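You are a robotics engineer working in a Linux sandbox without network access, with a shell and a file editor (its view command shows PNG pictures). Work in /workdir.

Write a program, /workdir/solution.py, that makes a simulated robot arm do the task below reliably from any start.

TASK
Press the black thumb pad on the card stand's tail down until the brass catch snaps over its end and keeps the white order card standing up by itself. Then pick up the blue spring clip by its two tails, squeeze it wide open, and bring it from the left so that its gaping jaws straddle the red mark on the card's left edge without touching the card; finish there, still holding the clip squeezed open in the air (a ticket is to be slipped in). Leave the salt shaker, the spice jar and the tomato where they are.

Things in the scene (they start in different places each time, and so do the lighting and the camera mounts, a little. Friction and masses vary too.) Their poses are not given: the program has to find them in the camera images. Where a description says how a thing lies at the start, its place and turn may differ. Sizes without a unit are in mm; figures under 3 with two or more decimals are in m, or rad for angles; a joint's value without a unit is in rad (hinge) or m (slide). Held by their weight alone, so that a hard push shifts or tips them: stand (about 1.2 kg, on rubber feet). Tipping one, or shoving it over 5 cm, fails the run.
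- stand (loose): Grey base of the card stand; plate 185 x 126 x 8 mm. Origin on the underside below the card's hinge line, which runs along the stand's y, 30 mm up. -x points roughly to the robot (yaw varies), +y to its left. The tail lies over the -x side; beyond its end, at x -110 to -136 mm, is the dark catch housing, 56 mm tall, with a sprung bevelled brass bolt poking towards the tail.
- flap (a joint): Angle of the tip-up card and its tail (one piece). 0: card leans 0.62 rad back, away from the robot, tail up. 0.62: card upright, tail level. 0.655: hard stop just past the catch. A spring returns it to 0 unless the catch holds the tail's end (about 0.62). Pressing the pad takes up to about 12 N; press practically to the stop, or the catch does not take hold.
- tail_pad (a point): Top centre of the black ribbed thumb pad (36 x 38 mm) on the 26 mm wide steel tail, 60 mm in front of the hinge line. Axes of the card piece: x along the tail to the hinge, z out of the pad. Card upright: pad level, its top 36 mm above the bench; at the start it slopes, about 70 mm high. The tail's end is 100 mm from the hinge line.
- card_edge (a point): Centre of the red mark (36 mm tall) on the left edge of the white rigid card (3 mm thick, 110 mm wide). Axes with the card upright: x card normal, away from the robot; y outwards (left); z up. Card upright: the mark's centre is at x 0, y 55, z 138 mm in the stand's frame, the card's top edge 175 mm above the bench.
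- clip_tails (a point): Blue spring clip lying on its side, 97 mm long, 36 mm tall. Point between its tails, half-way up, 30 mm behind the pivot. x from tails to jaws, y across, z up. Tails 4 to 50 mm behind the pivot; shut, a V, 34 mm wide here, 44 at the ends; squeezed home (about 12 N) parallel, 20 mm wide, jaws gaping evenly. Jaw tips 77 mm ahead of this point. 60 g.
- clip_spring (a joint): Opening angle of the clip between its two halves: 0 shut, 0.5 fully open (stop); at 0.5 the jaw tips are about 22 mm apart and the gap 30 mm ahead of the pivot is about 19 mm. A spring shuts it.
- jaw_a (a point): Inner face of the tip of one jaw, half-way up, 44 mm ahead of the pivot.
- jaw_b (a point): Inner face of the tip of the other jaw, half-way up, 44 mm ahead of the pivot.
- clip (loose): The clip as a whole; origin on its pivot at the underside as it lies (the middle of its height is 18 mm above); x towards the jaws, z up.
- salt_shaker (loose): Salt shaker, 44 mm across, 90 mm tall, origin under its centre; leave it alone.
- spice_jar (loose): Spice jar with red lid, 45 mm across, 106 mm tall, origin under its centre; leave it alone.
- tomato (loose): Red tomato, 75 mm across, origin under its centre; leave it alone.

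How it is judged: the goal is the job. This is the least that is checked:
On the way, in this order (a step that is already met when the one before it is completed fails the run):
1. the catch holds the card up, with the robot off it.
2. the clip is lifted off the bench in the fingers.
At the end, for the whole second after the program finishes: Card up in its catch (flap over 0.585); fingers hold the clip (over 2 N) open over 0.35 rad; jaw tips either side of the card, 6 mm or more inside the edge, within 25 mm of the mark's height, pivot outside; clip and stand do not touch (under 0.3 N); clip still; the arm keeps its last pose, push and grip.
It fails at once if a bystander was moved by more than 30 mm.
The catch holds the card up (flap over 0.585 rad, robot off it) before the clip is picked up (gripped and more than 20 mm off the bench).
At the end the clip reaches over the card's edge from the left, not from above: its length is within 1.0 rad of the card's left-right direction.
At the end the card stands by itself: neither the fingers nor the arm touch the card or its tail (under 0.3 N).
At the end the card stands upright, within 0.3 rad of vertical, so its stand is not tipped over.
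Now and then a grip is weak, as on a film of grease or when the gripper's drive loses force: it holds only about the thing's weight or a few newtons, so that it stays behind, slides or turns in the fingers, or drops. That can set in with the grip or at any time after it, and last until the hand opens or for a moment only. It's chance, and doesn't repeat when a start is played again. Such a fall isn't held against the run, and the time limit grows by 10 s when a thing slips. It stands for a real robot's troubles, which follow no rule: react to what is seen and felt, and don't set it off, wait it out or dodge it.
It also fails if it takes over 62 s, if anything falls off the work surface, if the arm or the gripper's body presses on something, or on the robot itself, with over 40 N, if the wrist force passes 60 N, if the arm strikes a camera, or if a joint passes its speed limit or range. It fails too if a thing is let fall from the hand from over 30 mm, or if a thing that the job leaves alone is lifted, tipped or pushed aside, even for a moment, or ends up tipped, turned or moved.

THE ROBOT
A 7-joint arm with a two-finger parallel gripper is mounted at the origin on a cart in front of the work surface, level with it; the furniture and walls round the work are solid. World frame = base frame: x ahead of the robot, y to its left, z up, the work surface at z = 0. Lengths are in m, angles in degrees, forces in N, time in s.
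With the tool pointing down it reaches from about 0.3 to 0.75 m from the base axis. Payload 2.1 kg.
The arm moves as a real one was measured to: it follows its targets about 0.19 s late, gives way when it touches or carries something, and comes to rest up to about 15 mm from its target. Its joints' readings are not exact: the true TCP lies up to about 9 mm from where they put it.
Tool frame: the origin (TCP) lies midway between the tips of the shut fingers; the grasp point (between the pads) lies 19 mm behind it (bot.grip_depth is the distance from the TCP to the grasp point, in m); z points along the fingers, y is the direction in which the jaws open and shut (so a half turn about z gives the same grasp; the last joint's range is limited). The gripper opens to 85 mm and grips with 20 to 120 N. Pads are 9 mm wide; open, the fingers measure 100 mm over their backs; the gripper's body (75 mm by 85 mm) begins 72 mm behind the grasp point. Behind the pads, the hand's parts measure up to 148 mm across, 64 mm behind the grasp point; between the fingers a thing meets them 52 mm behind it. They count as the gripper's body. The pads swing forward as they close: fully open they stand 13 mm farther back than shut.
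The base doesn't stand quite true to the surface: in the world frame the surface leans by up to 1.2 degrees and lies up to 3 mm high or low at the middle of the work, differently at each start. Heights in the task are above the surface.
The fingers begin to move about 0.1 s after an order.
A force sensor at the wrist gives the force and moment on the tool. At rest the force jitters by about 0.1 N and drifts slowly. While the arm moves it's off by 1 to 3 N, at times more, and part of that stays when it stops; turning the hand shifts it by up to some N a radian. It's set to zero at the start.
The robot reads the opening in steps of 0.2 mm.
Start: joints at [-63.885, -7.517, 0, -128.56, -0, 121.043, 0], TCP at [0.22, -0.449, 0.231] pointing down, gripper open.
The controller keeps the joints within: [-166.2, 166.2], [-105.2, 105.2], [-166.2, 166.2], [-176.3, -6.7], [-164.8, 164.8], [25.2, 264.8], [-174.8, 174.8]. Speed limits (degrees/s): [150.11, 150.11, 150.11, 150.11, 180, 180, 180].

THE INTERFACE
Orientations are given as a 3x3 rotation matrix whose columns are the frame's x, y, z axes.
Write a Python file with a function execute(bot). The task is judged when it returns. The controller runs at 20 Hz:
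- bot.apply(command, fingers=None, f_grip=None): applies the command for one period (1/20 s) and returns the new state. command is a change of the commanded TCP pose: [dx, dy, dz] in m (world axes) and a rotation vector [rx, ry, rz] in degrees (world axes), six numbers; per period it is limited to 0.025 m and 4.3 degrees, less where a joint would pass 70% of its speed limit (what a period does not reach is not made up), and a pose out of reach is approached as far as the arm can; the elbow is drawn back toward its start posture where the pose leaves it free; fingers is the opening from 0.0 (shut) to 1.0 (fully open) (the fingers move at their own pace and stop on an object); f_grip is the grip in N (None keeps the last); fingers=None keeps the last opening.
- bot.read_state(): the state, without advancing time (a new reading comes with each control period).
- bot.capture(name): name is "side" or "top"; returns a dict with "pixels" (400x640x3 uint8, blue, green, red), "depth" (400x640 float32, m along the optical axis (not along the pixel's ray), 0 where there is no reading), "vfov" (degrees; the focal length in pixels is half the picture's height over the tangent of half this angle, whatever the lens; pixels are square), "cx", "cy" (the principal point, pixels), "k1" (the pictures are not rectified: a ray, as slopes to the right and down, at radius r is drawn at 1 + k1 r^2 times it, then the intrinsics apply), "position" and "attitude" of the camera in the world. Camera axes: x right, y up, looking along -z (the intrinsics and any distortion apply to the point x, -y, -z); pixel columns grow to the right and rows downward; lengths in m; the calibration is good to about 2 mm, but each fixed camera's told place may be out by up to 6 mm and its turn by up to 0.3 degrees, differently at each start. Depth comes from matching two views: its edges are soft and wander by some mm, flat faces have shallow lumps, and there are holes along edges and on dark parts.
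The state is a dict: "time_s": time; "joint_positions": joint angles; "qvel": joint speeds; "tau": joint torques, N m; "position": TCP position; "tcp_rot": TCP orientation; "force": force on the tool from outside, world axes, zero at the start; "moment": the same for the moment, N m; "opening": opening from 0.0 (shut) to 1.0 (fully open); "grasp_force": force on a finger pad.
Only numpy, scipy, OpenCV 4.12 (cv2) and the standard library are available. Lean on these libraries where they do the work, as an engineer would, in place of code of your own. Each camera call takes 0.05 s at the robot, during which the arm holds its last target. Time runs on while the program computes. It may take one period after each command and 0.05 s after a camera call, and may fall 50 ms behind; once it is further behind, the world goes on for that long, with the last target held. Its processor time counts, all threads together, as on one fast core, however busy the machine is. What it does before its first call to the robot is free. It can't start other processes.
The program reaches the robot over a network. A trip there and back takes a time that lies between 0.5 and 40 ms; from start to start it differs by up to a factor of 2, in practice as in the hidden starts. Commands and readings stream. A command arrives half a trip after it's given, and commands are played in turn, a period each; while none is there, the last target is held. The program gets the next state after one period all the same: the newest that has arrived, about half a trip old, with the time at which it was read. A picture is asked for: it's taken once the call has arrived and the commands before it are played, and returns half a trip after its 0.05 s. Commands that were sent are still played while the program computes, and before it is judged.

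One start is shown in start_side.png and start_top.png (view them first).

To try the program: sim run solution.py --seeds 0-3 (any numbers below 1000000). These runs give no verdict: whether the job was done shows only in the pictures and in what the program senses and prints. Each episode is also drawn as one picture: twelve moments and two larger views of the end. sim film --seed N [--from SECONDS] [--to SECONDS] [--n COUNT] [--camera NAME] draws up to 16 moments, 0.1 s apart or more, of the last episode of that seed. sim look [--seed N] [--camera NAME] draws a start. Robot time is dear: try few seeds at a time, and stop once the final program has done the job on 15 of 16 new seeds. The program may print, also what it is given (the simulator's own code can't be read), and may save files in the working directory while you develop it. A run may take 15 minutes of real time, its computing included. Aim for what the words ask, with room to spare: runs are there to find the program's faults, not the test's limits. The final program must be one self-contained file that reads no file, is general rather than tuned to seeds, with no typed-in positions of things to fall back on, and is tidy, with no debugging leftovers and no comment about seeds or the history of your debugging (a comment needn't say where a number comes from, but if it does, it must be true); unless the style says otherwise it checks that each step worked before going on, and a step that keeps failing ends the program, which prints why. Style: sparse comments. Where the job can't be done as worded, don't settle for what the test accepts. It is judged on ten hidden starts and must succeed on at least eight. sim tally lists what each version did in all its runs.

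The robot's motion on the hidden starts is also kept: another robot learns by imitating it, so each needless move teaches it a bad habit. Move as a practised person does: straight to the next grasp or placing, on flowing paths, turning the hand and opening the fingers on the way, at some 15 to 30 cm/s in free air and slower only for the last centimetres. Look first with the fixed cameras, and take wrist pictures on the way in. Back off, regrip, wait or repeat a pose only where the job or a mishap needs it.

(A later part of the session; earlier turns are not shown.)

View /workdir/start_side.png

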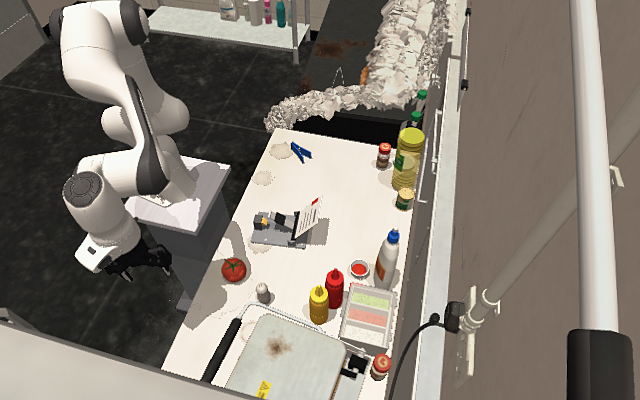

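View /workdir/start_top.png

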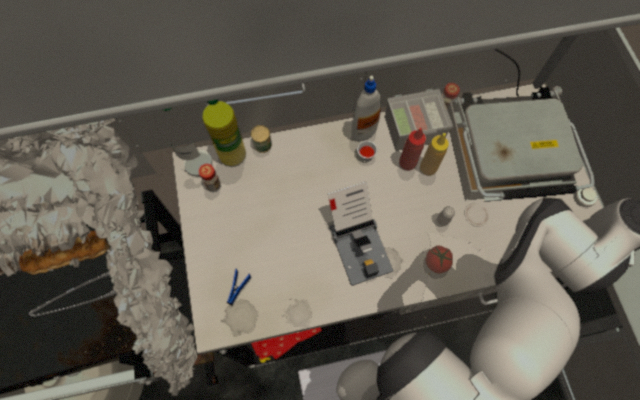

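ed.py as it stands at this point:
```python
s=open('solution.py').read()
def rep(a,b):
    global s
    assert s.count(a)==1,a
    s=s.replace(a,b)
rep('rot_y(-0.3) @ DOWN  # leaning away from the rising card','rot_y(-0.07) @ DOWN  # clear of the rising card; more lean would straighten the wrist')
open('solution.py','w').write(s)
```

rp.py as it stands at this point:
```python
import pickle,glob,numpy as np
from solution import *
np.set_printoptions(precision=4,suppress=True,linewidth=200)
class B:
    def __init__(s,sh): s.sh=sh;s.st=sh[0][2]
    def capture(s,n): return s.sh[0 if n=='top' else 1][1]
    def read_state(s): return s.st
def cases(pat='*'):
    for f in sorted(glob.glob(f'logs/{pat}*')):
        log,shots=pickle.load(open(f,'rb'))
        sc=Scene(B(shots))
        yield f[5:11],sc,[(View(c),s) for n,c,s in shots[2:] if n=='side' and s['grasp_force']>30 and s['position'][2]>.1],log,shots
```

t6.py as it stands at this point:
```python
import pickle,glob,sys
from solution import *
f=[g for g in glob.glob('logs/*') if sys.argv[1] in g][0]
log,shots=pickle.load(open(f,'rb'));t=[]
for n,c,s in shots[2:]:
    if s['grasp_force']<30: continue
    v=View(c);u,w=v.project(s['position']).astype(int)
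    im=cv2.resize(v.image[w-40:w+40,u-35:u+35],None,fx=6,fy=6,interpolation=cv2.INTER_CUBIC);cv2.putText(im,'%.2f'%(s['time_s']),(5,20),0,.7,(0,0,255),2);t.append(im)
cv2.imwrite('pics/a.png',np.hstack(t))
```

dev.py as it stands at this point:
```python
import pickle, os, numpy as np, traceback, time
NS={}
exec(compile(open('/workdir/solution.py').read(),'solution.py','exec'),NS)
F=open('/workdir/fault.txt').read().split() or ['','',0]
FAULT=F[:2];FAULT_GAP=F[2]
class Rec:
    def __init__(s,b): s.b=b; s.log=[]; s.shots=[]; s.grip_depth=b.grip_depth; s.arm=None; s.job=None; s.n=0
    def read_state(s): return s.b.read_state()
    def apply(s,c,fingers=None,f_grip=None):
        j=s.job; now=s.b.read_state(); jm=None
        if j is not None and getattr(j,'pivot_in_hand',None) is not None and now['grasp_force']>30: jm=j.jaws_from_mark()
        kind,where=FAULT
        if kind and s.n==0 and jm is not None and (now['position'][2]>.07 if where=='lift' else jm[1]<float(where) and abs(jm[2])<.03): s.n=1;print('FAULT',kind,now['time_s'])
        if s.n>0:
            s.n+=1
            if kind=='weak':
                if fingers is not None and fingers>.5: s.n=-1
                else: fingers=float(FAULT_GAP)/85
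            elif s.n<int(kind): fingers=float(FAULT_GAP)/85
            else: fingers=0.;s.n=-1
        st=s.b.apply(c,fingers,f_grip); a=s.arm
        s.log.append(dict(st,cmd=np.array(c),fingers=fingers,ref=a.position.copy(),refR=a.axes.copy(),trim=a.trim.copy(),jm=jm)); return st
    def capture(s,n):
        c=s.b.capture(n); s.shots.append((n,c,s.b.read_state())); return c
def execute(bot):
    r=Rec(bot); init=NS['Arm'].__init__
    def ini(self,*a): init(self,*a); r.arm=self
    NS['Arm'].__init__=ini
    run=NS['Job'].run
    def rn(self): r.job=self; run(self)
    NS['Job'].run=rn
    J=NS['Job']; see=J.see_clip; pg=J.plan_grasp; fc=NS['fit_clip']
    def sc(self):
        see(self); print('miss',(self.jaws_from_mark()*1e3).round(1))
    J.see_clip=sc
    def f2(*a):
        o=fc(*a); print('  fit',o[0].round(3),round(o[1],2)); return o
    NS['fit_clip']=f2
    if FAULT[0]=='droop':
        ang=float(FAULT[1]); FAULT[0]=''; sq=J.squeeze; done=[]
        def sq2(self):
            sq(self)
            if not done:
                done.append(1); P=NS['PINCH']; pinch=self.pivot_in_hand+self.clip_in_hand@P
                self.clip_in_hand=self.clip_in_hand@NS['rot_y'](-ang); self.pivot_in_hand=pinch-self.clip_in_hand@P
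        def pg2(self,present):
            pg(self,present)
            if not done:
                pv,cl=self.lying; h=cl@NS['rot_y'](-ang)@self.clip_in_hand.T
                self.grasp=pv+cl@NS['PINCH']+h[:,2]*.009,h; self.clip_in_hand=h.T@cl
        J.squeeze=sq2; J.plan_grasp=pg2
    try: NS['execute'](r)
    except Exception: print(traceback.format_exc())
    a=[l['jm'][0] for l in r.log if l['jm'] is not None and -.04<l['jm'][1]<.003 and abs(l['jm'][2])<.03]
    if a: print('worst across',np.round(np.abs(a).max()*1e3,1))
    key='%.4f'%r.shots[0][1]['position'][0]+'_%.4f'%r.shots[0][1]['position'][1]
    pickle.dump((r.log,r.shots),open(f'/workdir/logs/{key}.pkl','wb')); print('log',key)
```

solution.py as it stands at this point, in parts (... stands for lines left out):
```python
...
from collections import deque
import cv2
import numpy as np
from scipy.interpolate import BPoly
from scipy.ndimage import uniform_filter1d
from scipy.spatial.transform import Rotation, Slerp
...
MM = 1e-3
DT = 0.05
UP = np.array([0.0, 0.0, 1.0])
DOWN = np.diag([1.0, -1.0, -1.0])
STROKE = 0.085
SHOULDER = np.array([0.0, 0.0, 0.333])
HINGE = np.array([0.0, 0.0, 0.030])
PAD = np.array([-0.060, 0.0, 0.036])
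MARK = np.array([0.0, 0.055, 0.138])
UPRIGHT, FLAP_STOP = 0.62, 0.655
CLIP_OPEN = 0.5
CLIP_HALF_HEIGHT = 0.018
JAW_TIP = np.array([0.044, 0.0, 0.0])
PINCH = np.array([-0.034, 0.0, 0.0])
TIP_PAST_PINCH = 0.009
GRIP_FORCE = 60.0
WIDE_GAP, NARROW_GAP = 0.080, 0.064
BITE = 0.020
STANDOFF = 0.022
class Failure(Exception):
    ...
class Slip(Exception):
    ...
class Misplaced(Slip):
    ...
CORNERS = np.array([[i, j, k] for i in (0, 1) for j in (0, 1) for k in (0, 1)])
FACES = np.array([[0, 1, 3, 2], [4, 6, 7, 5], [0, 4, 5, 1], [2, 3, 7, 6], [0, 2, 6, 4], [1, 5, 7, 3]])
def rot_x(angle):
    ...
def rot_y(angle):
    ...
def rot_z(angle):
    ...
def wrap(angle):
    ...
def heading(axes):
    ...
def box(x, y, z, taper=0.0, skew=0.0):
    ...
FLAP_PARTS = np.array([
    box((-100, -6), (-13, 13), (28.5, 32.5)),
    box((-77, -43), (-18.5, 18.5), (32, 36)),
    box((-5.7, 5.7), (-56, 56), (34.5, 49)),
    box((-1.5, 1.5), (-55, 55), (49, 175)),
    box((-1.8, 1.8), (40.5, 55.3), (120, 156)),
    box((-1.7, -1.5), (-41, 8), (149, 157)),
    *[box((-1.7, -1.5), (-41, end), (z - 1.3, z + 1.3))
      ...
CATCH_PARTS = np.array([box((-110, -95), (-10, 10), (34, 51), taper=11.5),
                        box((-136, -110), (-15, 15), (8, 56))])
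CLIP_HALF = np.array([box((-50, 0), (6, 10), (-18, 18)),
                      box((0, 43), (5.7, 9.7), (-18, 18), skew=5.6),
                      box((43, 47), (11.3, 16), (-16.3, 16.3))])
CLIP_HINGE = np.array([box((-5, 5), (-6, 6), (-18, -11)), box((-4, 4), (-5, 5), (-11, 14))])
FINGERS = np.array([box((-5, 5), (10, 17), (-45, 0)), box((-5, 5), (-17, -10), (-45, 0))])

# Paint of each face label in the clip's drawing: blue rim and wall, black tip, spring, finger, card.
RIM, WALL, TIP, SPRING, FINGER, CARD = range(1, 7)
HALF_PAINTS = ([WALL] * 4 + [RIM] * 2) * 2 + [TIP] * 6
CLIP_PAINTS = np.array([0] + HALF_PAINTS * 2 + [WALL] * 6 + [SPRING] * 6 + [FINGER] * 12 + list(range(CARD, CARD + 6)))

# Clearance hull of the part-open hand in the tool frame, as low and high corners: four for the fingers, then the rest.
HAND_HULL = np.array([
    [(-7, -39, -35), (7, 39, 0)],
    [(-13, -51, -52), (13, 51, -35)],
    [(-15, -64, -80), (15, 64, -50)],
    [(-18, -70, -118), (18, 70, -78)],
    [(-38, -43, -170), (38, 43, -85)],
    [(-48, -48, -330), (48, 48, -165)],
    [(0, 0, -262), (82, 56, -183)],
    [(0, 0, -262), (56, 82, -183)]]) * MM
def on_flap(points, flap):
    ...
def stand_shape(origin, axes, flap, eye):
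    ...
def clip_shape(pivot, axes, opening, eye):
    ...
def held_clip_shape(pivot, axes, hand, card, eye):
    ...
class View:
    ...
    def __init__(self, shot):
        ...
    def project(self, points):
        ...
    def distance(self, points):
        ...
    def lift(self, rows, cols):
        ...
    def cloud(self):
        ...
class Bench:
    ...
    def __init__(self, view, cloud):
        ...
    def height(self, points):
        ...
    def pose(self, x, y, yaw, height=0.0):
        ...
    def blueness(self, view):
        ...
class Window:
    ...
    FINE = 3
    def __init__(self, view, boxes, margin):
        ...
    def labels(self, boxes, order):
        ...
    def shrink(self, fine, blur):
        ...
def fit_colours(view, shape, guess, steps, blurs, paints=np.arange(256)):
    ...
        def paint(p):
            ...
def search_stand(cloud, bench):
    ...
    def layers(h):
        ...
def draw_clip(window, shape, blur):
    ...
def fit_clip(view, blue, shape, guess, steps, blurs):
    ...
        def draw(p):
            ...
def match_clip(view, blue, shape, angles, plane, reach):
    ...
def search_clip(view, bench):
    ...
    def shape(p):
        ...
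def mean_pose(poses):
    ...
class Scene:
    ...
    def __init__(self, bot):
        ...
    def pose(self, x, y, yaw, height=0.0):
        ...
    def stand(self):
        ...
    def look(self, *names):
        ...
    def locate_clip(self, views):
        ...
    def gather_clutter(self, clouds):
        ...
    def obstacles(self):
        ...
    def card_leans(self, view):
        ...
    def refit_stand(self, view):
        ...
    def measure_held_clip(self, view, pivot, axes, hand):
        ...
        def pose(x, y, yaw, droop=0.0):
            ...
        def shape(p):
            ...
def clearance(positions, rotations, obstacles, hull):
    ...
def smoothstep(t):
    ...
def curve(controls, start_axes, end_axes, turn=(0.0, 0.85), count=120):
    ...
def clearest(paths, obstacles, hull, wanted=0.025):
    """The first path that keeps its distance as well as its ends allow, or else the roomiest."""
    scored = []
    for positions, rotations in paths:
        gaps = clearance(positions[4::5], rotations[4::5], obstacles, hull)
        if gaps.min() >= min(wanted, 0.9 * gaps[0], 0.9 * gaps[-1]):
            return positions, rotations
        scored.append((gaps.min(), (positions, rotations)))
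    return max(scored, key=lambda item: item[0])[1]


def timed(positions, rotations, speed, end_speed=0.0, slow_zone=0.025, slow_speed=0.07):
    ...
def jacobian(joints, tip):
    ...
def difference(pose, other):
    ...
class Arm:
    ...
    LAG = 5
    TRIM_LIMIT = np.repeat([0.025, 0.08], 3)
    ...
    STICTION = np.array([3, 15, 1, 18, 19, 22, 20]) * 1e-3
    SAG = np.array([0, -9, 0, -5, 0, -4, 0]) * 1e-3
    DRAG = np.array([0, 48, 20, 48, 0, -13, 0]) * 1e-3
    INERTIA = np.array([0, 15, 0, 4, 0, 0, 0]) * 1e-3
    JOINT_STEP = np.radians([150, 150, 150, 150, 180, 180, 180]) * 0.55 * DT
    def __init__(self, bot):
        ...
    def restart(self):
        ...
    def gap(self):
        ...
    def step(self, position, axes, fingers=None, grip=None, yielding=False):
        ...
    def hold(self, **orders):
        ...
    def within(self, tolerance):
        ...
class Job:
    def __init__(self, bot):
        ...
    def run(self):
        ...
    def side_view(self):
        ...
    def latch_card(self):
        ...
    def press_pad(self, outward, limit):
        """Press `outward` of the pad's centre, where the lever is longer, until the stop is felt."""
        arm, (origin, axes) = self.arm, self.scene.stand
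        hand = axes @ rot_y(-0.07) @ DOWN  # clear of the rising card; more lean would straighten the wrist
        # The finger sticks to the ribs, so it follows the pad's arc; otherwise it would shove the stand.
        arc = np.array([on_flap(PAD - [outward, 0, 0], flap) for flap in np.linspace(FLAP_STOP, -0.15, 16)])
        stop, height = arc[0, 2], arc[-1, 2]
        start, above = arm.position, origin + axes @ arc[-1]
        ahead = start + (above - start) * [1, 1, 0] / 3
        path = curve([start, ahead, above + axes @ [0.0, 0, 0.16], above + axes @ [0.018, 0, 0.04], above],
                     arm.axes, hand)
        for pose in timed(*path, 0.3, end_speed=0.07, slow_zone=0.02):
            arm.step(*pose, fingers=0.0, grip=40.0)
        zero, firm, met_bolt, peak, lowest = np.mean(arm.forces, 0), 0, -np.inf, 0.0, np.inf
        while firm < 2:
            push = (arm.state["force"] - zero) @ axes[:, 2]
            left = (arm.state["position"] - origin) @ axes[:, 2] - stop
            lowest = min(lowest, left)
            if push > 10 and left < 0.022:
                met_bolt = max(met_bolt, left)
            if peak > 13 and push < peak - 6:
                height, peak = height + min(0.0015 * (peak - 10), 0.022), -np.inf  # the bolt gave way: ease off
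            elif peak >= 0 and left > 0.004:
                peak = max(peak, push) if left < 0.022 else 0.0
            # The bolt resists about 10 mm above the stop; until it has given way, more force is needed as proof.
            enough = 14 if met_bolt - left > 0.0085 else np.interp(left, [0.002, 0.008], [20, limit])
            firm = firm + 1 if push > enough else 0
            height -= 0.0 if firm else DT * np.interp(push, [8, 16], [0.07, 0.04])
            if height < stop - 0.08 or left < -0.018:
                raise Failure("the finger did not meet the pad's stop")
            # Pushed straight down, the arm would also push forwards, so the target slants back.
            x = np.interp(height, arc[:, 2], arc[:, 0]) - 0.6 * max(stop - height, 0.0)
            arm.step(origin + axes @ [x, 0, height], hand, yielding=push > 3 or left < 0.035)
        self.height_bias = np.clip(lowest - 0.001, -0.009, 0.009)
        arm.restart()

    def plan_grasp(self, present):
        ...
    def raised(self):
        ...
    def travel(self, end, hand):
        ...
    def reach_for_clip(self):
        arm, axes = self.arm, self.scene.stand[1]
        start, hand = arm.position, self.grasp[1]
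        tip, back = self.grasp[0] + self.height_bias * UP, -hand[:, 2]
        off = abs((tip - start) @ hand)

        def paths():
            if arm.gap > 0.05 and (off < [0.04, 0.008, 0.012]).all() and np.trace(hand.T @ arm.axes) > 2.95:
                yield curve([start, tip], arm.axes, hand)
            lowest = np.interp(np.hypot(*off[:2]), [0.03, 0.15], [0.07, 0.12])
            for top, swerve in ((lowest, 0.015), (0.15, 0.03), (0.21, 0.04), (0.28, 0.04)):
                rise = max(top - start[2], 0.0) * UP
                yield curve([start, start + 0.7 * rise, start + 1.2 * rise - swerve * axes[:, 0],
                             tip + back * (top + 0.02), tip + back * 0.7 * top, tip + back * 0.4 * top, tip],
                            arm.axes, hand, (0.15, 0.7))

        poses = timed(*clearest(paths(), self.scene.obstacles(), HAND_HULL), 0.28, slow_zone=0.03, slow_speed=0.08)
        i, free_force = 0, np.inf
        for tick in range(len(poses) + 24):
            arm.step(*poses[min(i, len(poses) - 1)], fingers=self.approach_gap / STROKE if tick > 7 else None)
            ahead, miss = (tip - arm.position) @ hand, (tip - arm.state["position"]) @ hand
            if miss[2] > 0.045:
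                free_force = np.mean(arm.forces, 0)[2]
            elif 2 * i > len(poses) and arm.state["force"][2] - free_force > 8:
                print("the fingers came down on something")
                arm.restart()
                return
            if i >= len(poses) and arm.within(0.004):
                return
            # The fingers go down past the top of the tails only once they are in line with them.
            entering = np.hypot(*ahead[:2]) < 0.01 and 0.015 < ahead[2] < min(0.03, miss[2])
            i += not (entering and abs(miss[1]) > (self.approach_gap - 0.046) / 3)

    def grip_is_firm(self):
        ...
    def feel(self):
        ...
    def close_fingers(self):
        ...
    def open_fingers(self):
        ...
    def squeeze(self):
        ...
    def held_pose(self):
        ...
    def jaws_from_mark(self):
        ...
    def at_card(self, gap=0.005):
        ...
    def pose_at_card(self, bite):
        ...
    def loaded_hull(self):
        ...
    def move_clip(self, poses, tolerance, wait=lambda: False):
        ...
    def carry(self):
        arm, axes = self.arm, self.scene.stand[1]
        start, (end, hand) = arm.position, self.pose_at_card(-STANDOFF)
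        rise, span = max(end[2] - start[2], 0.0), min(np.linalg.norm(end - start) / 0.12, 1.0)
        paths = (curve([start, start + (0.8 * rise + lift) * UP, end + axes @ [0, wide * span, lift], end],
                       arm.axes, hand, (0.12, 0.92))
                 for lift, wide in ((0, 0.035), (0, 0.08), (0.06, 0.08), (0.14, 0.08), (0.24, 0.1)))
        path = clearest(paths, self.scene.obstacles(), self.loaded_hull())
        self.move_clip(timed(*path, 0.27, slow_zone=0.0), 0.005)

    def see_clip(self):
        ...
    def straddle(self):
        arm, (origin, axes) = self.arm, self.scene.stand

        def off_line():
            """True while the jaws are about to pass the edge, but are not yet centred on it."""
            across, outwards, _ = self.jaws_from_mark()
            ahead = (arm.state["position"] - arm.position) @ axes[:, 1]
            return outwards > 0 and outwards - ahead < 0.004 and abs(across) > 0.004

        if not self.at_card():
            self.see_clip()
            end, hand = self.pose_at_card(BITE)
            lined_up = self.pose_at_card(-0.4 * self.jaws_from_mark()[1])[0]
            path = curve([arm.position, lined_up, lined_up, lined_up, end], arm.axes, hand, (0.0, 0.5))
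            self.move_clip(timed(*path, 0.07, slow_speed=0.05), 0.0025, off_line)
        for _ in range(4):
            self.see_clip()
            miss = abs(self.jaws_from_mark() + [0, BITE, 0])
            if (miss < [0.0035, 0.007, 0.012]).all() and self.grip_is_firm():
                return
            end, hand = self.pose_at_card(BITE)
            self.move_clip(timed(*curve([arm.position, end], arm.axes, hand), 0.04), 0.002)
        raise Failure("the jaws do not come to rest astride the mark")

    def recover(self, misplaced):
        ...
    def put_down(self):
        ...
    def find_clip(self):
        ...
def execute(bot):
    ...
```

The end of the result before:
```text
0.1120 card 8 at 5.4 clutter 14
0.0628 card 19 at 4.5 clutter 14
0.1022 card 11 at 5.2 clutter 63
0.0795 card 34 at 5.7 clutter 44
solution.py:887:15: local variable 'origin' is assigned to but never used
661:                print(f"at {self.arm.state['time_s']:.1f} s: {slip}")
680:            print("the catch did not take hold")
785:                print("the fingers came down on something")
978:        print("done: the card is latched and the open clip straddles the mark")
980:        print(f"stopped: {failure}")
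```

```bash
cd /workdir && cp solution.py v_b2.py && cat > ed.py <<'E'
s=open('solution.py').read()
def rep(a,b):
    global s
    assert s.count(a)==1,a
    s=s.replace(a,b)
rep('''    """The first path that keeps its distance as well as its ends allow, or else the roomiest."""
    scored = []
    for positions, rotations in paths:
        gaps = clearance(positions[4::5], rotations[4::5], obstacles, hull)
        if gaps.min() >= min(wanted, 0.9 * gaps[0], 0.9 * gaps[-1]):
            return positions, rotations
        scored.append((gaps.min(), (positions, rotations)))
''','''    """The first path that keeps its distance, which may be less near its ends, or else the roomiest."""
    scored = []
    for positions, rotations in paths:
        places = positions[4::5]
        gaps = clearance(places, rotations[4::5], obstacles, hull)
        near_ends = [0.8 * gaps[i] + 0.15 * np.linalg.norm(places - places[i], axis=1) for i in (0, -1)]
        spare = (gaps - np.minimum(wanted, np.minimum(*near_ends))).min()
        if spare >= 0:
            return positions, rotations
        scored.append((spare - 0.001 * len(scored), (positions, rotations)))
''')
rep('''            for top, swerve in ((lowest, 0.015), (0.15, 0.03), (0.21, 0.04), (0.28, 0.04)):
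                rise = max(top - start[2], 0.0) * UP
                yield curve([start, start + 0.7 * rise, start + 1.2 * rise - swerve * axes[:, 0],
                             tip + back * (top + 0.02), tip + back * 0.7 * top, tip + back * 0.4 * top, tip],
                            arm.axes, hand, (0.15, 0.7))

        poses = timed(*clearest(paths(), self.scene.obstacles(), HAND_HULL), 0.28, slow_zone=0.03, slow_speed=0.08)
''','''            for top, swerve, aside in ((lowest, 0.02, 0.0), (lowest, 0.06, 0.5), (0.15, 0.1, 0.8),
                                       (0.21, 0.06, 0.3), (0.28, 0.04, 0.0)):
                rise = max(top - start[2], 0.0) * UP
                round_card = axes @ [-swerve, aside * (tip - start) @ axes[:, 1], 0]
                yield curve([start, start + 0.7 * rise, start + 1.2 * rise + round_card,
                             tip + back * (top + 0.02), tip + back * 0.7 * top, tip + back * 0.4 * top, tip],
                            arm.axes, hand, (0.15, 0.7))

        hull = HAND_HULL.copy()
        hull[:4, :, 1] += np.array([-0.5, 0.5]) * (self.approach_gap - NARROW_GAP)
        poses = timed(*clearest(paths(), self.scene.obstacles(), hull), 0.28, slow_zone=0.03, slow_speed=0.08)
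''')
rep("arm, (origin, axes) = self.arm, self.scene.stand\n\n        def off_line","arm, axes = self.arm, self.scene.stand[1]\n\n        def off_line")
rep("# Clearance hull of the part-open hand in the tool frame, as low and high corners: four for the fingers, then the rest.","# Clearance hull of the hand at NARROW_GAP, as low and high corners in the tool frame; the first four are the fingers.")
open('solution.py','w').write(s)
E
python3 ed.py; cat > t14.py <<'E'
from rp import *; import solution as S,time,types
class Stop(Exception): pass
cl=S.clearest
def c2(paths,obs,hull):
    t=time.process_time();seen=[]
    def g():
        for p in paths: seen.append(p);yield p
    r=cl(g(),obs,hull);t=time.process_time()-t
    o,A=SC.stand;card=np.mgrid[0:1,-55:56:5,50:176:5].reshape(3,-1).T*MM@A.T+o
    k=[i for i,p in enumerate(seen) if p[0] is r[0]][0]
    print('  path %d/%d card %3.0f clut %3.0f low %3.0f T %.1f cpu %.2f'%(k,len(seen),clearance(*r,card,hull).min()*1e3,clearance(*r,SC.clutter,hull).min()*1e3,r[0][:,2].max()*1e3,len(timed(*r,.28,slow_zone=.03))*DT,t),end=' |');raise Stop
S.clearest=c2
for key,sc,held,log,shots in cases():
    SC=sc;j=Job.__new__(Job);j.scene=sc;j.plan_grasp(DOWN);j.height_bias=0;o,A=sc.stand
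    j.arm=types.SimpleNamespace(position=o+A@[-.063,0,.035],axes=A@rot_y(-.07)@DOWN,gap=0);print(key,end='')
    try:j.reach_for_clip()
    except Stop:pass
    j.arm.position,j.arm.axes=j.grasp;pv,c=j.lying
    j.pivot_in_hand=(j.grasp[1].T@(pv+c@PINCH-j.grasp[0]))*[1,0,1]-j.clip_in_hand@PINCH
    try:j.carry()
    except Stop:print()
E
python3 t14.py
```

```text
0.0377  path 0/1 card  25 clut  48 low 120 T 2.5 cpu 0.00 |  path 0/1 card  19 clut  48 low 130 T 2.4 cpu 0.00 |
0.0523  path 0/1 card  30 clut  27 low 117 T 2.6 cpu 0.00 |  path 0/1 card  19 clut  27 low 129 T 2.5 cpu 0.00 |
0.0530  path 0/1 card  25 clut 183 low 115 T 2.1 cpu 0.00 |  path 0/1 card  19 clut 150 low 124 T 2.1 cpu 0.00 |
0.0552  path 0/1 card  31 clut  81 low 118 T 2.7 cpu 0.00 |  path 0/1 card  19 clut  60 low 126 T 2.5 cpu 0.00 |
0.0561  path 0/1 card  31 clut  60 low 115 T 2.7 cpu 0.00 |  path 0/1 card  19 clut 110 low 125 T 2.6 cpu 0.00 |
0.0628  path 0/1 card  31 clut  18 low 114 T 2.7 cpu 0.00 |  path 0/1 card  11 clut  19 low 113 T 2.6 cpu 0.00 |
0.0638  path 0/1 card  31 clut  71 low 117 T 2.6 cpu 0.00 |  path 0/1 card  19 clut  76 low 128 T 2.9 cpu 0.00 |
0.0641  path 2/3 card  16 clut 107 low 145 T 2.2 cpu 0.01 |  path 0/1 card  19 clut  91 low 130 T 2.1 cpu 0.00 |
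0.0658  path 0/1 card  31 clut  53 low 118 T 2.5 cpu 0.00 |  path 0/1 card  19 clut 176 low 126 T 2.8 cpu 0.00 |
0.0669  path 0/1 card  31 clut 160 low 118 T 2.4 cpu 0.00 |  path 0/1 card  19 clut 102 low 129 T 2.0 cpu 0.00 |
0.0703  path 1/2 card  31 clut  77 low 121 T 2.2 cpu 0.00 |  path 0/1 card  19 clut  85 low 133 T 2.7 cpu 0.00 |
0.0735  path 0/1 card  31 clut 119 low 118 T 2.2 cpu 0.00 |  path 0/1 card  19 clut  59 low 128 T 2.6 cpu 0.00 |
0.0778  path 0/1 card  31 clut  65 low 121 T 2.7 cpu 0.00 |  path 0/1 card  19 clut  73 low 130 T 2.3 cpu 0.00 |
0.0795  path 2/3 card  31 clut  46 low 141 T 2.5 cpu 0.00 |  path 0/1 card  19 clut  46 low 124 T 2.0 cpu 0.00 |
0.0802  path 0/1 card  31 clut  58 low 119 T 2.2 cpu 0.00 |  path 0/1 card  19 clut  58 low 129 T 2.4 cpu 0.00 |
0.0809  path 2/3 card  31 clut  27 low 142 T 2.6 cpu 0.00 |  path 0/1 card  13 clut  32 low 124 T 2.4 cpu 0.00 |
0.0894  path 0/1 card  31 clut  35 low 120 T 2.7 cpu 0.00 |  path 0/1 card  19 clut  40 low 130 T 2.5 cpu 0.00 |
0.0923  path 0/1 card  25 clut   7 low 122 T 2.8 cpu 0.00 |  path 0/1 card  19 clut   7 low 140 T 2.8 cpu 0.00 |
0.0963  path 0/1 card  31 clut 161 low 121 T 2.4 cpu 0.00 |  path 0/1 card  19 clut  99 low 130 T 2.1 cpu 0.00 |
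0.1022  path 1/2 card  28 clut  63 low 117 T 3.2 cpu 0.00 |  path 0/1 card  19 clut  68 low 129 T 2.8 cpu 0.00 |
0.1045  path 0/1 card  31 clut  57 low 121 T 2.5 cpu 0.00 |  path 0/1 card  19 clut  39 low 131 T 2.8 cpu 0.00 |
0.1063  path 0/1 card  31 clut  99 low 118 T 2.6 cpu 0.00 |  path 0/1 card  19 clut  93 low 127 T 2.5 cpu 0.00 |
0.1105  path 0/1 card  31 clut 129 low 111 T 2.1 cpu 0.00 |  path 0/1 card  19 clut  76 low 124 T 2.7 cpu 0.00 |
0.1120  path 1/2 card  24 clut  18 low 117 T 2.7 cpu 0.00 |  path 0/1 card  13 clut  18 low 129 T 2.8 cpu 0.00 |
```

```bash
cd /workdir && python3 -m pyflakes solution.py; awk 'length>120' solution.py; sim run solution.py --seeds 100-103
```

```text
seed 100: ran (12.71 s, 0.4 s of it while the program computed)
  peaks (forces smoothed over 0.04 s; joint_speed as a share of its limit): {'wrist_N': 27.9, 'joint_speed': 0.43}
  printed:
    done: the card is latched and the open clip straddles the mark
seed 101: ran (12.99 s, 0.23 s of it while the program computed)
  peaks (forces smoothed over 0.04 s; joint_speed as a share of its limit): {'wrist_N': 18.46, 'joint_speed': 0.43}
  printed:
    done: the card is latched and the open clip straddles the mark
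seed 102: ran (12.9 s, 0.28 s of it while the program computed)
  peaks (forces smoothed over 0.04 s; joint_speed as a share of its limit): {'wrist_N': 29.57, 'joint_speed': 0.43}
  printed:
    done: the card is latched and the open clip straddles the mark
seed 103: ran (13.83 s, 0.38 s of it while the program computed)
  peaks (forces smoothed over 0.04 s; joint_speed as a share of its limit): {'wrist_N': 29.19, 'joint_speed': 0.46}
  printed:
    done: the card is latched and the open clip straddles the mark
seed 100 drawn, picture: /workdir/pics/film_53_100.png
seed 101 drawn, picture: /workdir/pics/film_53_101.png
seed 102 drawn, picture: /workdir/pics/film_53_102.png
seed 103 drawn, picture: /workdir/pics/film_53_103.png
4 run
```

View /workdir/pics/film_53_101.png

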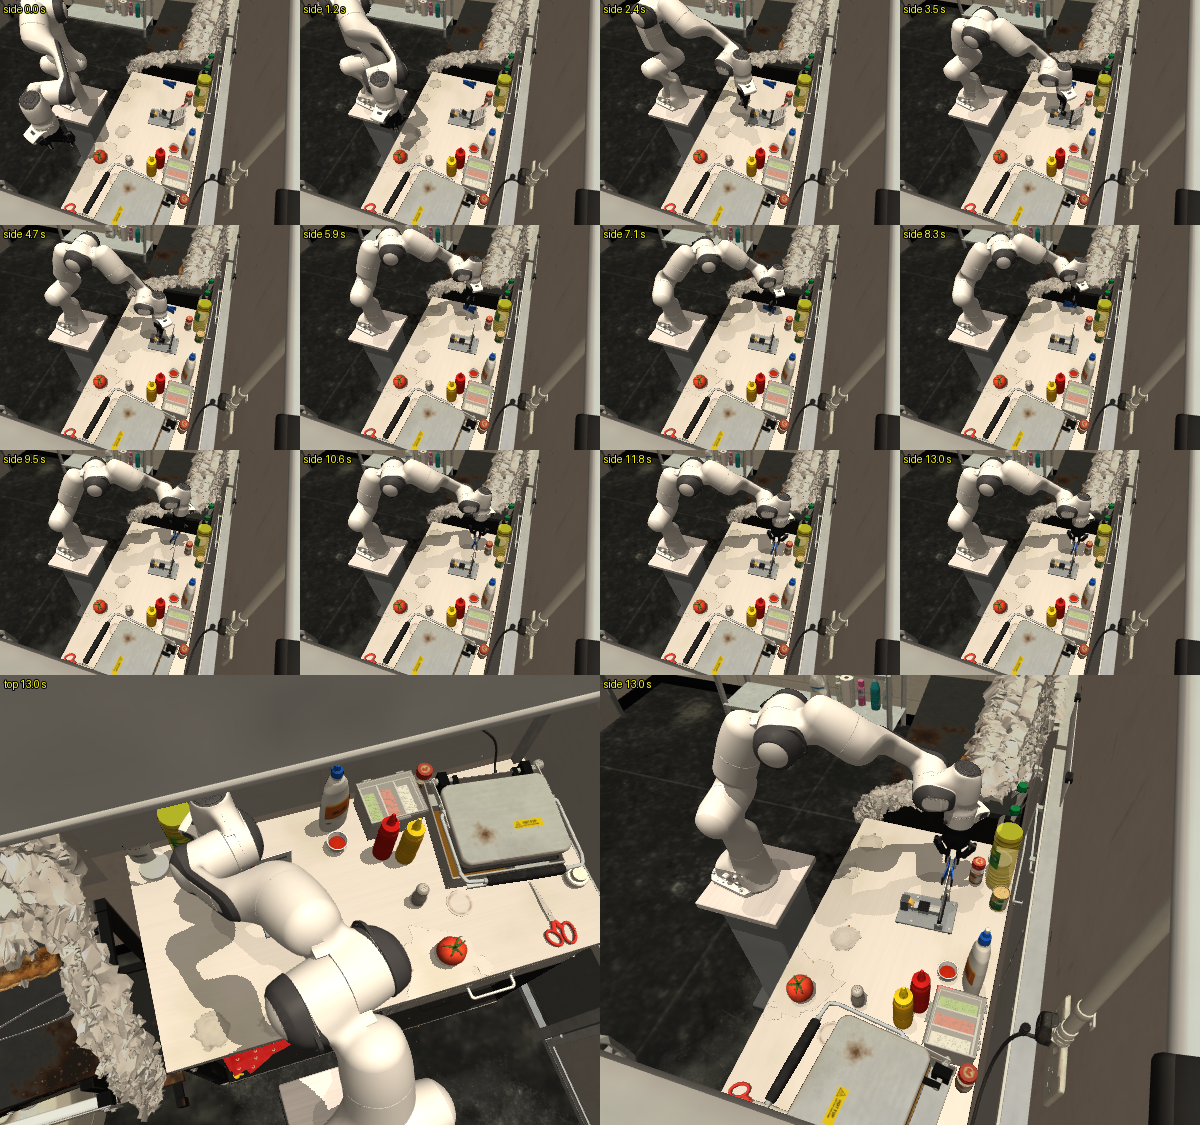

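```bash
cd /workdir && sim run solution.py --seeds 104-109 | grep -v drawn
```

```text
seed 104: ran (13.59 s, 0.33 s of it while the program computed)
  peaks (forces smoothed over 0.04 s; joint_speed as a share of its limit): {'wrist_N': 25.47, 'joint_speed': 0.44}
  printed:
    done: the card is latched and the open clip straddles the mark
seed 105: ran (13.11 s, 0.5 s of it while the program computed)
  peaks (forces smoothed over 0.04 s; joint_speed as a share of its limit): {'wrist_N': 22.35, 'joint_speed': 0.45}
  printed:
    done: the card is latched and the open clip straddles the mark
seed 106: ran (13.14 s, 0.38 s of it while the program computed)
  peaks (forces smoothed over 0.04 s; joint_speed as a share of its limit): {'wrist_N': 25.17, 'joint_speed': 0.44}
  printed:
    done: the card is latched and the open clip straddles the mark
seed 107: ran (13.57 s, 0.4 s of it while the program computed)
  peaks (forces smoothed over 0.04 s; joint_speed as a share of its limit): {'wrist_N': 26.29, 'joint_speed': 0.48}
  printed:
    done: the card is latched and the open clip straddles the mark
seed 108: ran (13.07 s, 0.52 s of it while the program computed)
  peaks (forces smoothed over 0.04 s; joint_speed as a share of its limit): {'wrist_N': 23.68, 'joint_speed': 0.41}
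  printed:
    done: the card is latched and the open clip straddles the mark
seed 109: ran (12.96 s, 0.39 s of it while the program computed)
  peaks (forces smoothed over 0.04 s; joint_speed as a share of its limit): {'wrist_N': 28.45, 'joint_speed': 0.41}
  printed:
    done: the card is latched and the open clip straddles the mark
6 run
```

```bash
cd /workdir && sim run solution.py --seeds 110-115 | grep -v drawn; sim tally; cat > t15.py <<'E'
import cv2,glob,numpy as np,sys
T=[]
for s in map(int,sys.argv[1:]):
    f=sorted(glob.glob(f'pics/film_*_{s}.png'))[-1];im=cv2.imread(f)[675:,600:]
    b=im.astype(int);m=((b[...,0]-b[...,2]>60)&(b[...,0]-b[...,1]>30));m[:130]=0;m[245:]=0;m[:,:230]=0;m[:,385:]=0
    y,x=np.median(np.argwhere(m),0).astype(int)
    c=cv2.resize(im[y-25:y+55,x-25:x+25],None,fx=5,fy=5,interpolation=cv2.INTER_CUBIC);cv2.putText(c,str(s),(3,18),0,.6,(0,0,255),2);T.append(c)
while len(T)%6:T.append(T[0]*0)
cv2.imwrite('pics/a.png',np.vstack([np.hstack(T[i:i+6]) for i in range(0,len(T),6)]))
E
python3 t15.py $(seq 100 115)
```

View /workdir/pics/a.png

```text
seed 110: ran (13.94 s, 0.38 s of it while the program computed)
  peaks (forces smoothed over 0.04 s; joint_speed as a share of its limit): {'wrist_N': 26.86, 'joint_speed': 0.43}
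  printed:
    done: the card is latched and the open clip straddles the mark
seed 111: ran (12.81 s, 0.49 s of it while the program computed)
  peaks (forces smoothed over 0.04 s; joint_speed as a share of its limit): {'wrist_N': 26.54, 'joint_speed': 0.45}
  printed:
    done: the card is latched and the open clip straddles the mark
seed 112: ran (12.86 s, 0.25 s of it while the program computed)
  peaks (forces smoothed over 0.04 s; joint_speed as a share of its limit): {'wrist_N': 27.1, 'joint_speed': 0.43}
  printed:
    done: the card is latched and the open clip straddles the mark
seed 113: ran (12.98 s, 0.23 s of it while the program computed)
  peaks (forces smoothed over 0.04 s; joint_speed as a share of its limit): {'wrist_N': 31.35, 'joint_speed': 0.47}
  printed:
    done: the card is latched and the open clip straddles the mark
seed 114: ran (13.47 s, 0.32 s of it while the program computed)
  peaks (forces smoothed over 0.04 s; joint_speed as a share of its limit): {'wrist_N': 26.37, 'joint_speed': 0.45}
  printed:
    done: the card is latched and the open clip straddles the mark
seed 115: ran (14.45 s, 0.48 s of it while the program computed)
  peaks (forces smoothed over 0.04 s; joint_speed as a share of its limit): {'wrist_N': 26.11, 'joint_speed': 0.45}
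  printed:
    done: the card is latched and the open clip straddles the mark
6 run
version 1, cap.py: 12 runs, on seeds 0-11; peak wrist force 0 N, highest fall 0 mm, largest shift of a thing to be left alone 2 mm
version 2, dev.py: 15 runs, on seeds 0-7; peak wrist force 55 N, highest fall 0 mm, largest shift of a thing to be left alone 2 mm
version 3, dev.py: 16 runs, on seeds 8-20; peak wrist force 50 N, highest fall 77 mm, largest shift of a thing to be left alone 2 mm
version 4, dev.py: 6 runs, on seeds 14,21-23; peak wrist force 41 N, highest fall 3 mm, largest shift of a thing to be left alone 16 mm
version 5, solution.py as it stands: 16 runs, on seeds 100-115; peak wrist force 31 N, highest fall 0 mm, largest shift of a thing to be left alone 3 mm
```

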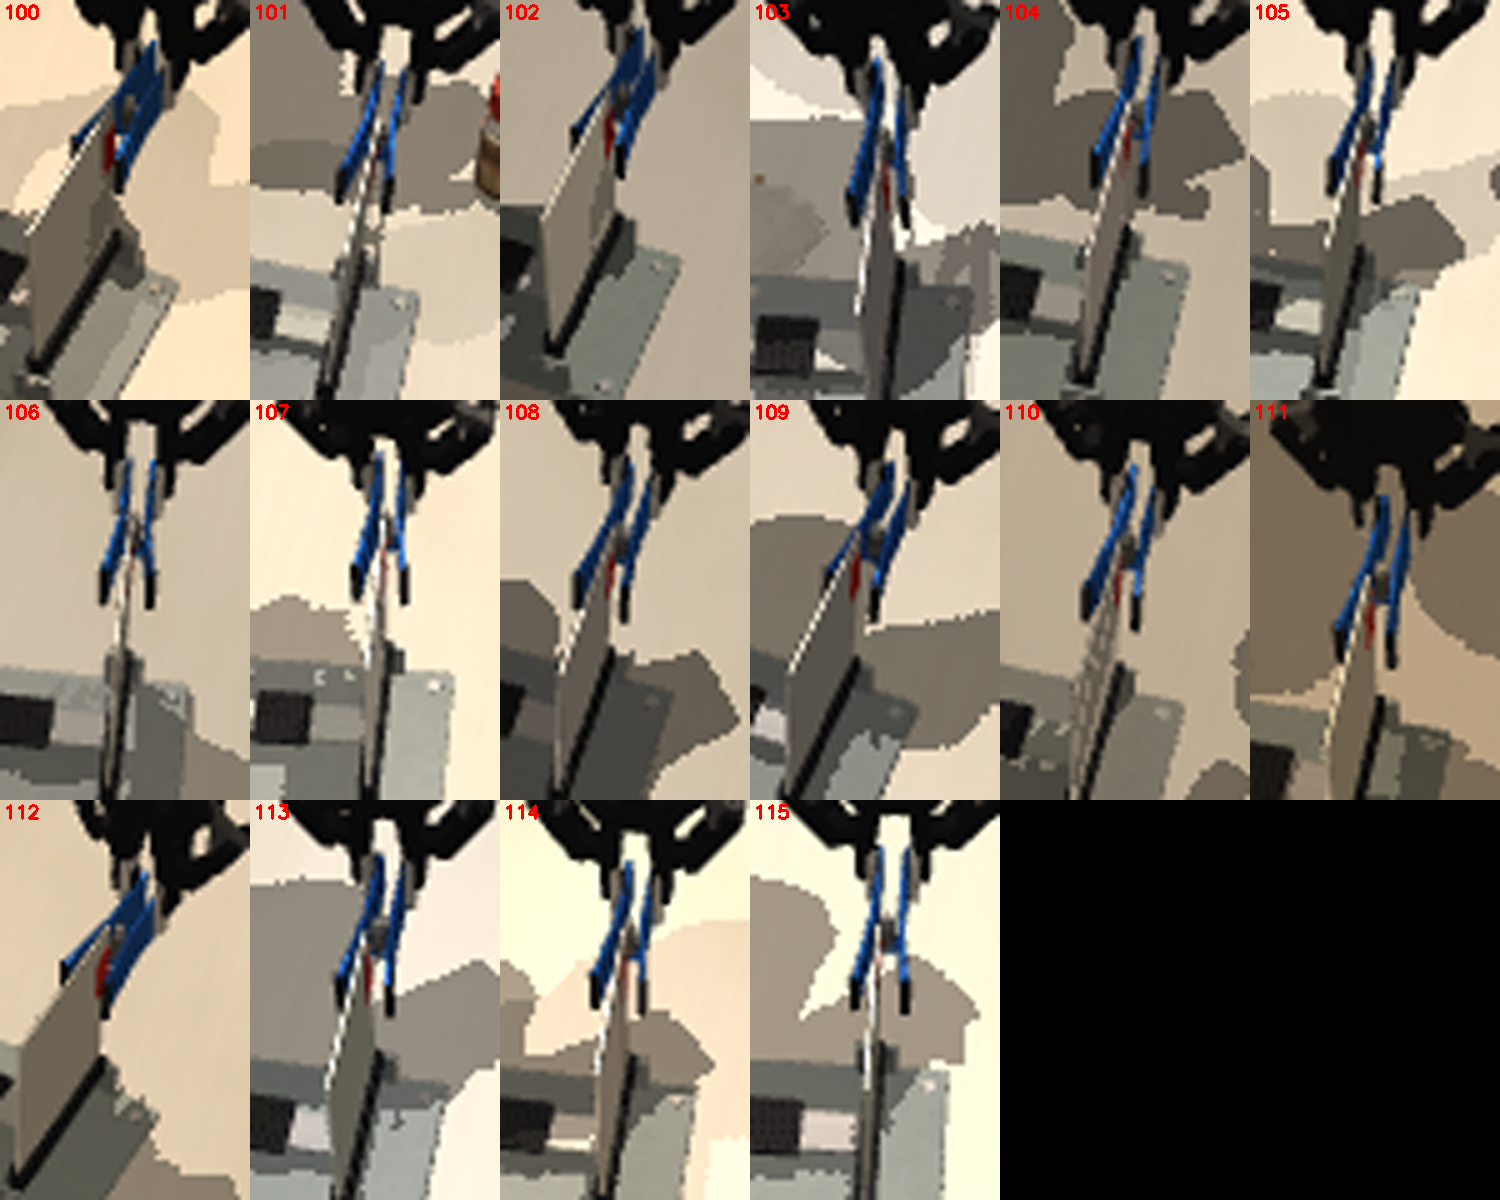

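```bash
cd /workdir && cat > idle.py <<'E'
def execute(bot):
    bot.apply([0] * 6)
E
sim run idle.py --seeds 100-115 | tail -1; sim tally | tail -3
```

```text
16 run
version 4, dev.py: 6 runs, on seeds 14,21-23; peak wrist force 41 N, highest fall 3 mm, largest shift of a thing to be left alone 16 mm
version 5, solution.py as it stands: 16 runs, on seeds 100-115; peak wrist force 31 N, highest fall 0 mm, largest shift of a thing to be left alone 3 mm
version 6, idle.py: 16 runs, on seeds 100-115; peak wrist force 0 N, highest fall 0 mm, largest shift of a thing to be left alone 2 mm
```

```bash
cd /workdir && cat > idle.py <<'E'
import pickle
def execute(bot):
    shots=[(n,bot.capture(n),bot.read_state()) for n in ("top","side")]
    key='z%.4f'%shots[0][1]['position'][0]
    pickle.dump(([],shots),open(f'/workdir/logs/{key}.pkl','wb'));print(key)
E
sim run idle.py --seeds 100-115 | grep -E "^ +z" | tr -d ' ' | tr '\n' ' '; echo; sed -i "s/in cases():/in cases('z'):/" t14.py; python3 t14.py
```

```text
z0.0722 z0.0437 z0.0943 z0.0628 z0.0765 z0.0881 z0.0391 z0.0740 z0.0449 z0.0578 z0.0416 z0.0979 z0.0518 z0.1049 z0.0614 z0.0821 
z0.039  path 1/2 card  31 clut  43 low 117 T 2.5 cpu 0.00 |  path 0/1 card  19 clut  43 low 124 T 2.7 cpu 0.00 |
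z0.041  path 0/1 card  31 clut  23 low 115 T 3.0 cpu 0.00 |  path 0/1 card  19 clut  31 low 124 T 2.6 cpu 0.00 |
z0.043  path 0/1 card  31 clut  66 low 115 T 2.5 cpu 0.00 |  path 0/1 card  19 clut  39 low 126 T 2.6 cpu 0.00 |
z0.044  path 0/1 card  31 clut  53 low 121 T 2.8 cpu 0.00 |  path 0/1 card  19 clut  53 low 133 T 2.1 cpu 0.00 |
z0.051  path 0/1 card  28 clut  75 low 116 T 2.4 cpu 0.00 |  path 0/1 card  19 clut  67 low 126 T 2.1 cpu 0.00 |
z0.057  path 2/3 card  31 clut  62 low 144 T 2.4 cpu 0.01 |  path 0/1 card  19 clut  69 low 131 T 2.5 cpu 0.00 |
z0.061  path 0/1 card  29 clut  90 low 116 T 2.5 cpu 0.00 |  path 0/1 card  19 clut  98 low 127 T 2.6 cpu 0.00 |
z0.062  path 1/2 card  31 clut  46 low 118 T 2.9 cpu 0.00 |  path 0/1 card  19 clut 148 low 127 T 2.7 cpu 0.00 |
z0.072  path 0/1 card  26 clut  94 low 117 T 2.5 cpu 0.00 |  path 0/1 card  19 clut  94 low 126 T 2.1 cpu 0.00 |
z0.074  path 1/2 card  31 clut  18 low 113 T 2.8 cpu 0.00 |  path 0/1 card  13 clut  18 low 121 T 2.4 cpu 0.00 |
z0.076  path 0/1 card  31 clut 113 low 116 T 2.5 cpu 0.00 |  path 0/1 card  19 clut  96 low 121 T 2.4 cpu 0.00 |
z0.082  path 0/1 card  31 clut  30 low 117 T 3.1 cpu 0.00 |  path 0/1 card  19 clut  38 low 127 T 2.9 cpu 0.00 |
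z0.088  path 0/1 card  31 clut  57 low 120 T 2.2 cpu 0.00 |  path 0/1 card  19 clut  52 low 131 T 2.3 cpu 0.00 |
z0.094  path 1/2 card  29 clut  38 low 118 T 2.6 cpu 0.00 |  path 0/1 card  19 clut  38 low 127 T 2.5 cpu 0.00 |
z0.097  path 0/1 card  31 clut  34 low 118 T 2.8 cpu 0.00 |  path 0/1 card  19 clut 184 low 131 T 2.3 cpu 0.00 |
z0.104  path 0/1 card  31 clut  49 low 121 T 2.6 cpu 0.00 |  path 0/1 card  19 clut 1000 low 133 T 2.8 cpu 0.00 |
```

```bash
cd /workdir && (cat solution.py; echo "# copy") > copy.py && sim run copy.py --seeds 107,110 | grep -E "seed.*ran|done|stopped"; sim tally | tail -2
```

```text
seed 107: ran (13.55 s, 0.38 s of it while the program computed)
    done: the card is latched and the open clip straddles the mark
seed 110: ran (13.82 s, 0.27 s of it while the program computed)
    done: the card is latched and the open clip straddles the mark
version 7, idle.py: 16 runs, on seeds 100-115; peak wrist force 0 N, highest fall 0 mm, largest shift of a thing to be left alone 2 mm
version 8, copy.py: 2 runs, on seeds 107,110; peak wrist force 27 N, highest fall 0 mm, largest shift of a thing to be left alone 3 mm
```

```bash
cd /workdir && rm copy.py; rm -rf __pycache__; cat > idle.py <<'E'
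def execute(bot):
    for _ in range(272):
        bot.apply([0] * 6)
E
sim run idle.py --seeds 107,110 | grep -E "seed.*ran"; sim tally | tail -1; ls pics | grep -E "_(107|110).png"
```

```text
seed 107: ran (14.9 s)
seed 110: ran (14.9 s)
version 9, idle.py: 2 runs, on seeds 107,110; peak wrist force 0 N, highest fall 0 mm, largest shift of a thing to be left alone 3 mm
film_101_107.png
film_101_110.png
film_59_107.png
film_65_110.png
film_81_107.png
film_81_110.png
film_99_107.png
film_99_110.png
```

```bash
cd /workdir && sim tally | grep solution; grep -nE "open\(|pickle|seed|import" solution.py
```

```text
version 5, solution.py as it stands: 16 runs, on seeds 100-115; peak wrist force 31 N, highest fall 0 mm, largest shift of a thing to be left alone 3 mm
2:from collections import deque
4:import cv2
5:import numpy as np
6:from scipy.interpolate import BPoly
7:from scipy.ndimage import uniform_filter1d
8:from scipy.spatial.transform import Rotation, Slerp
```

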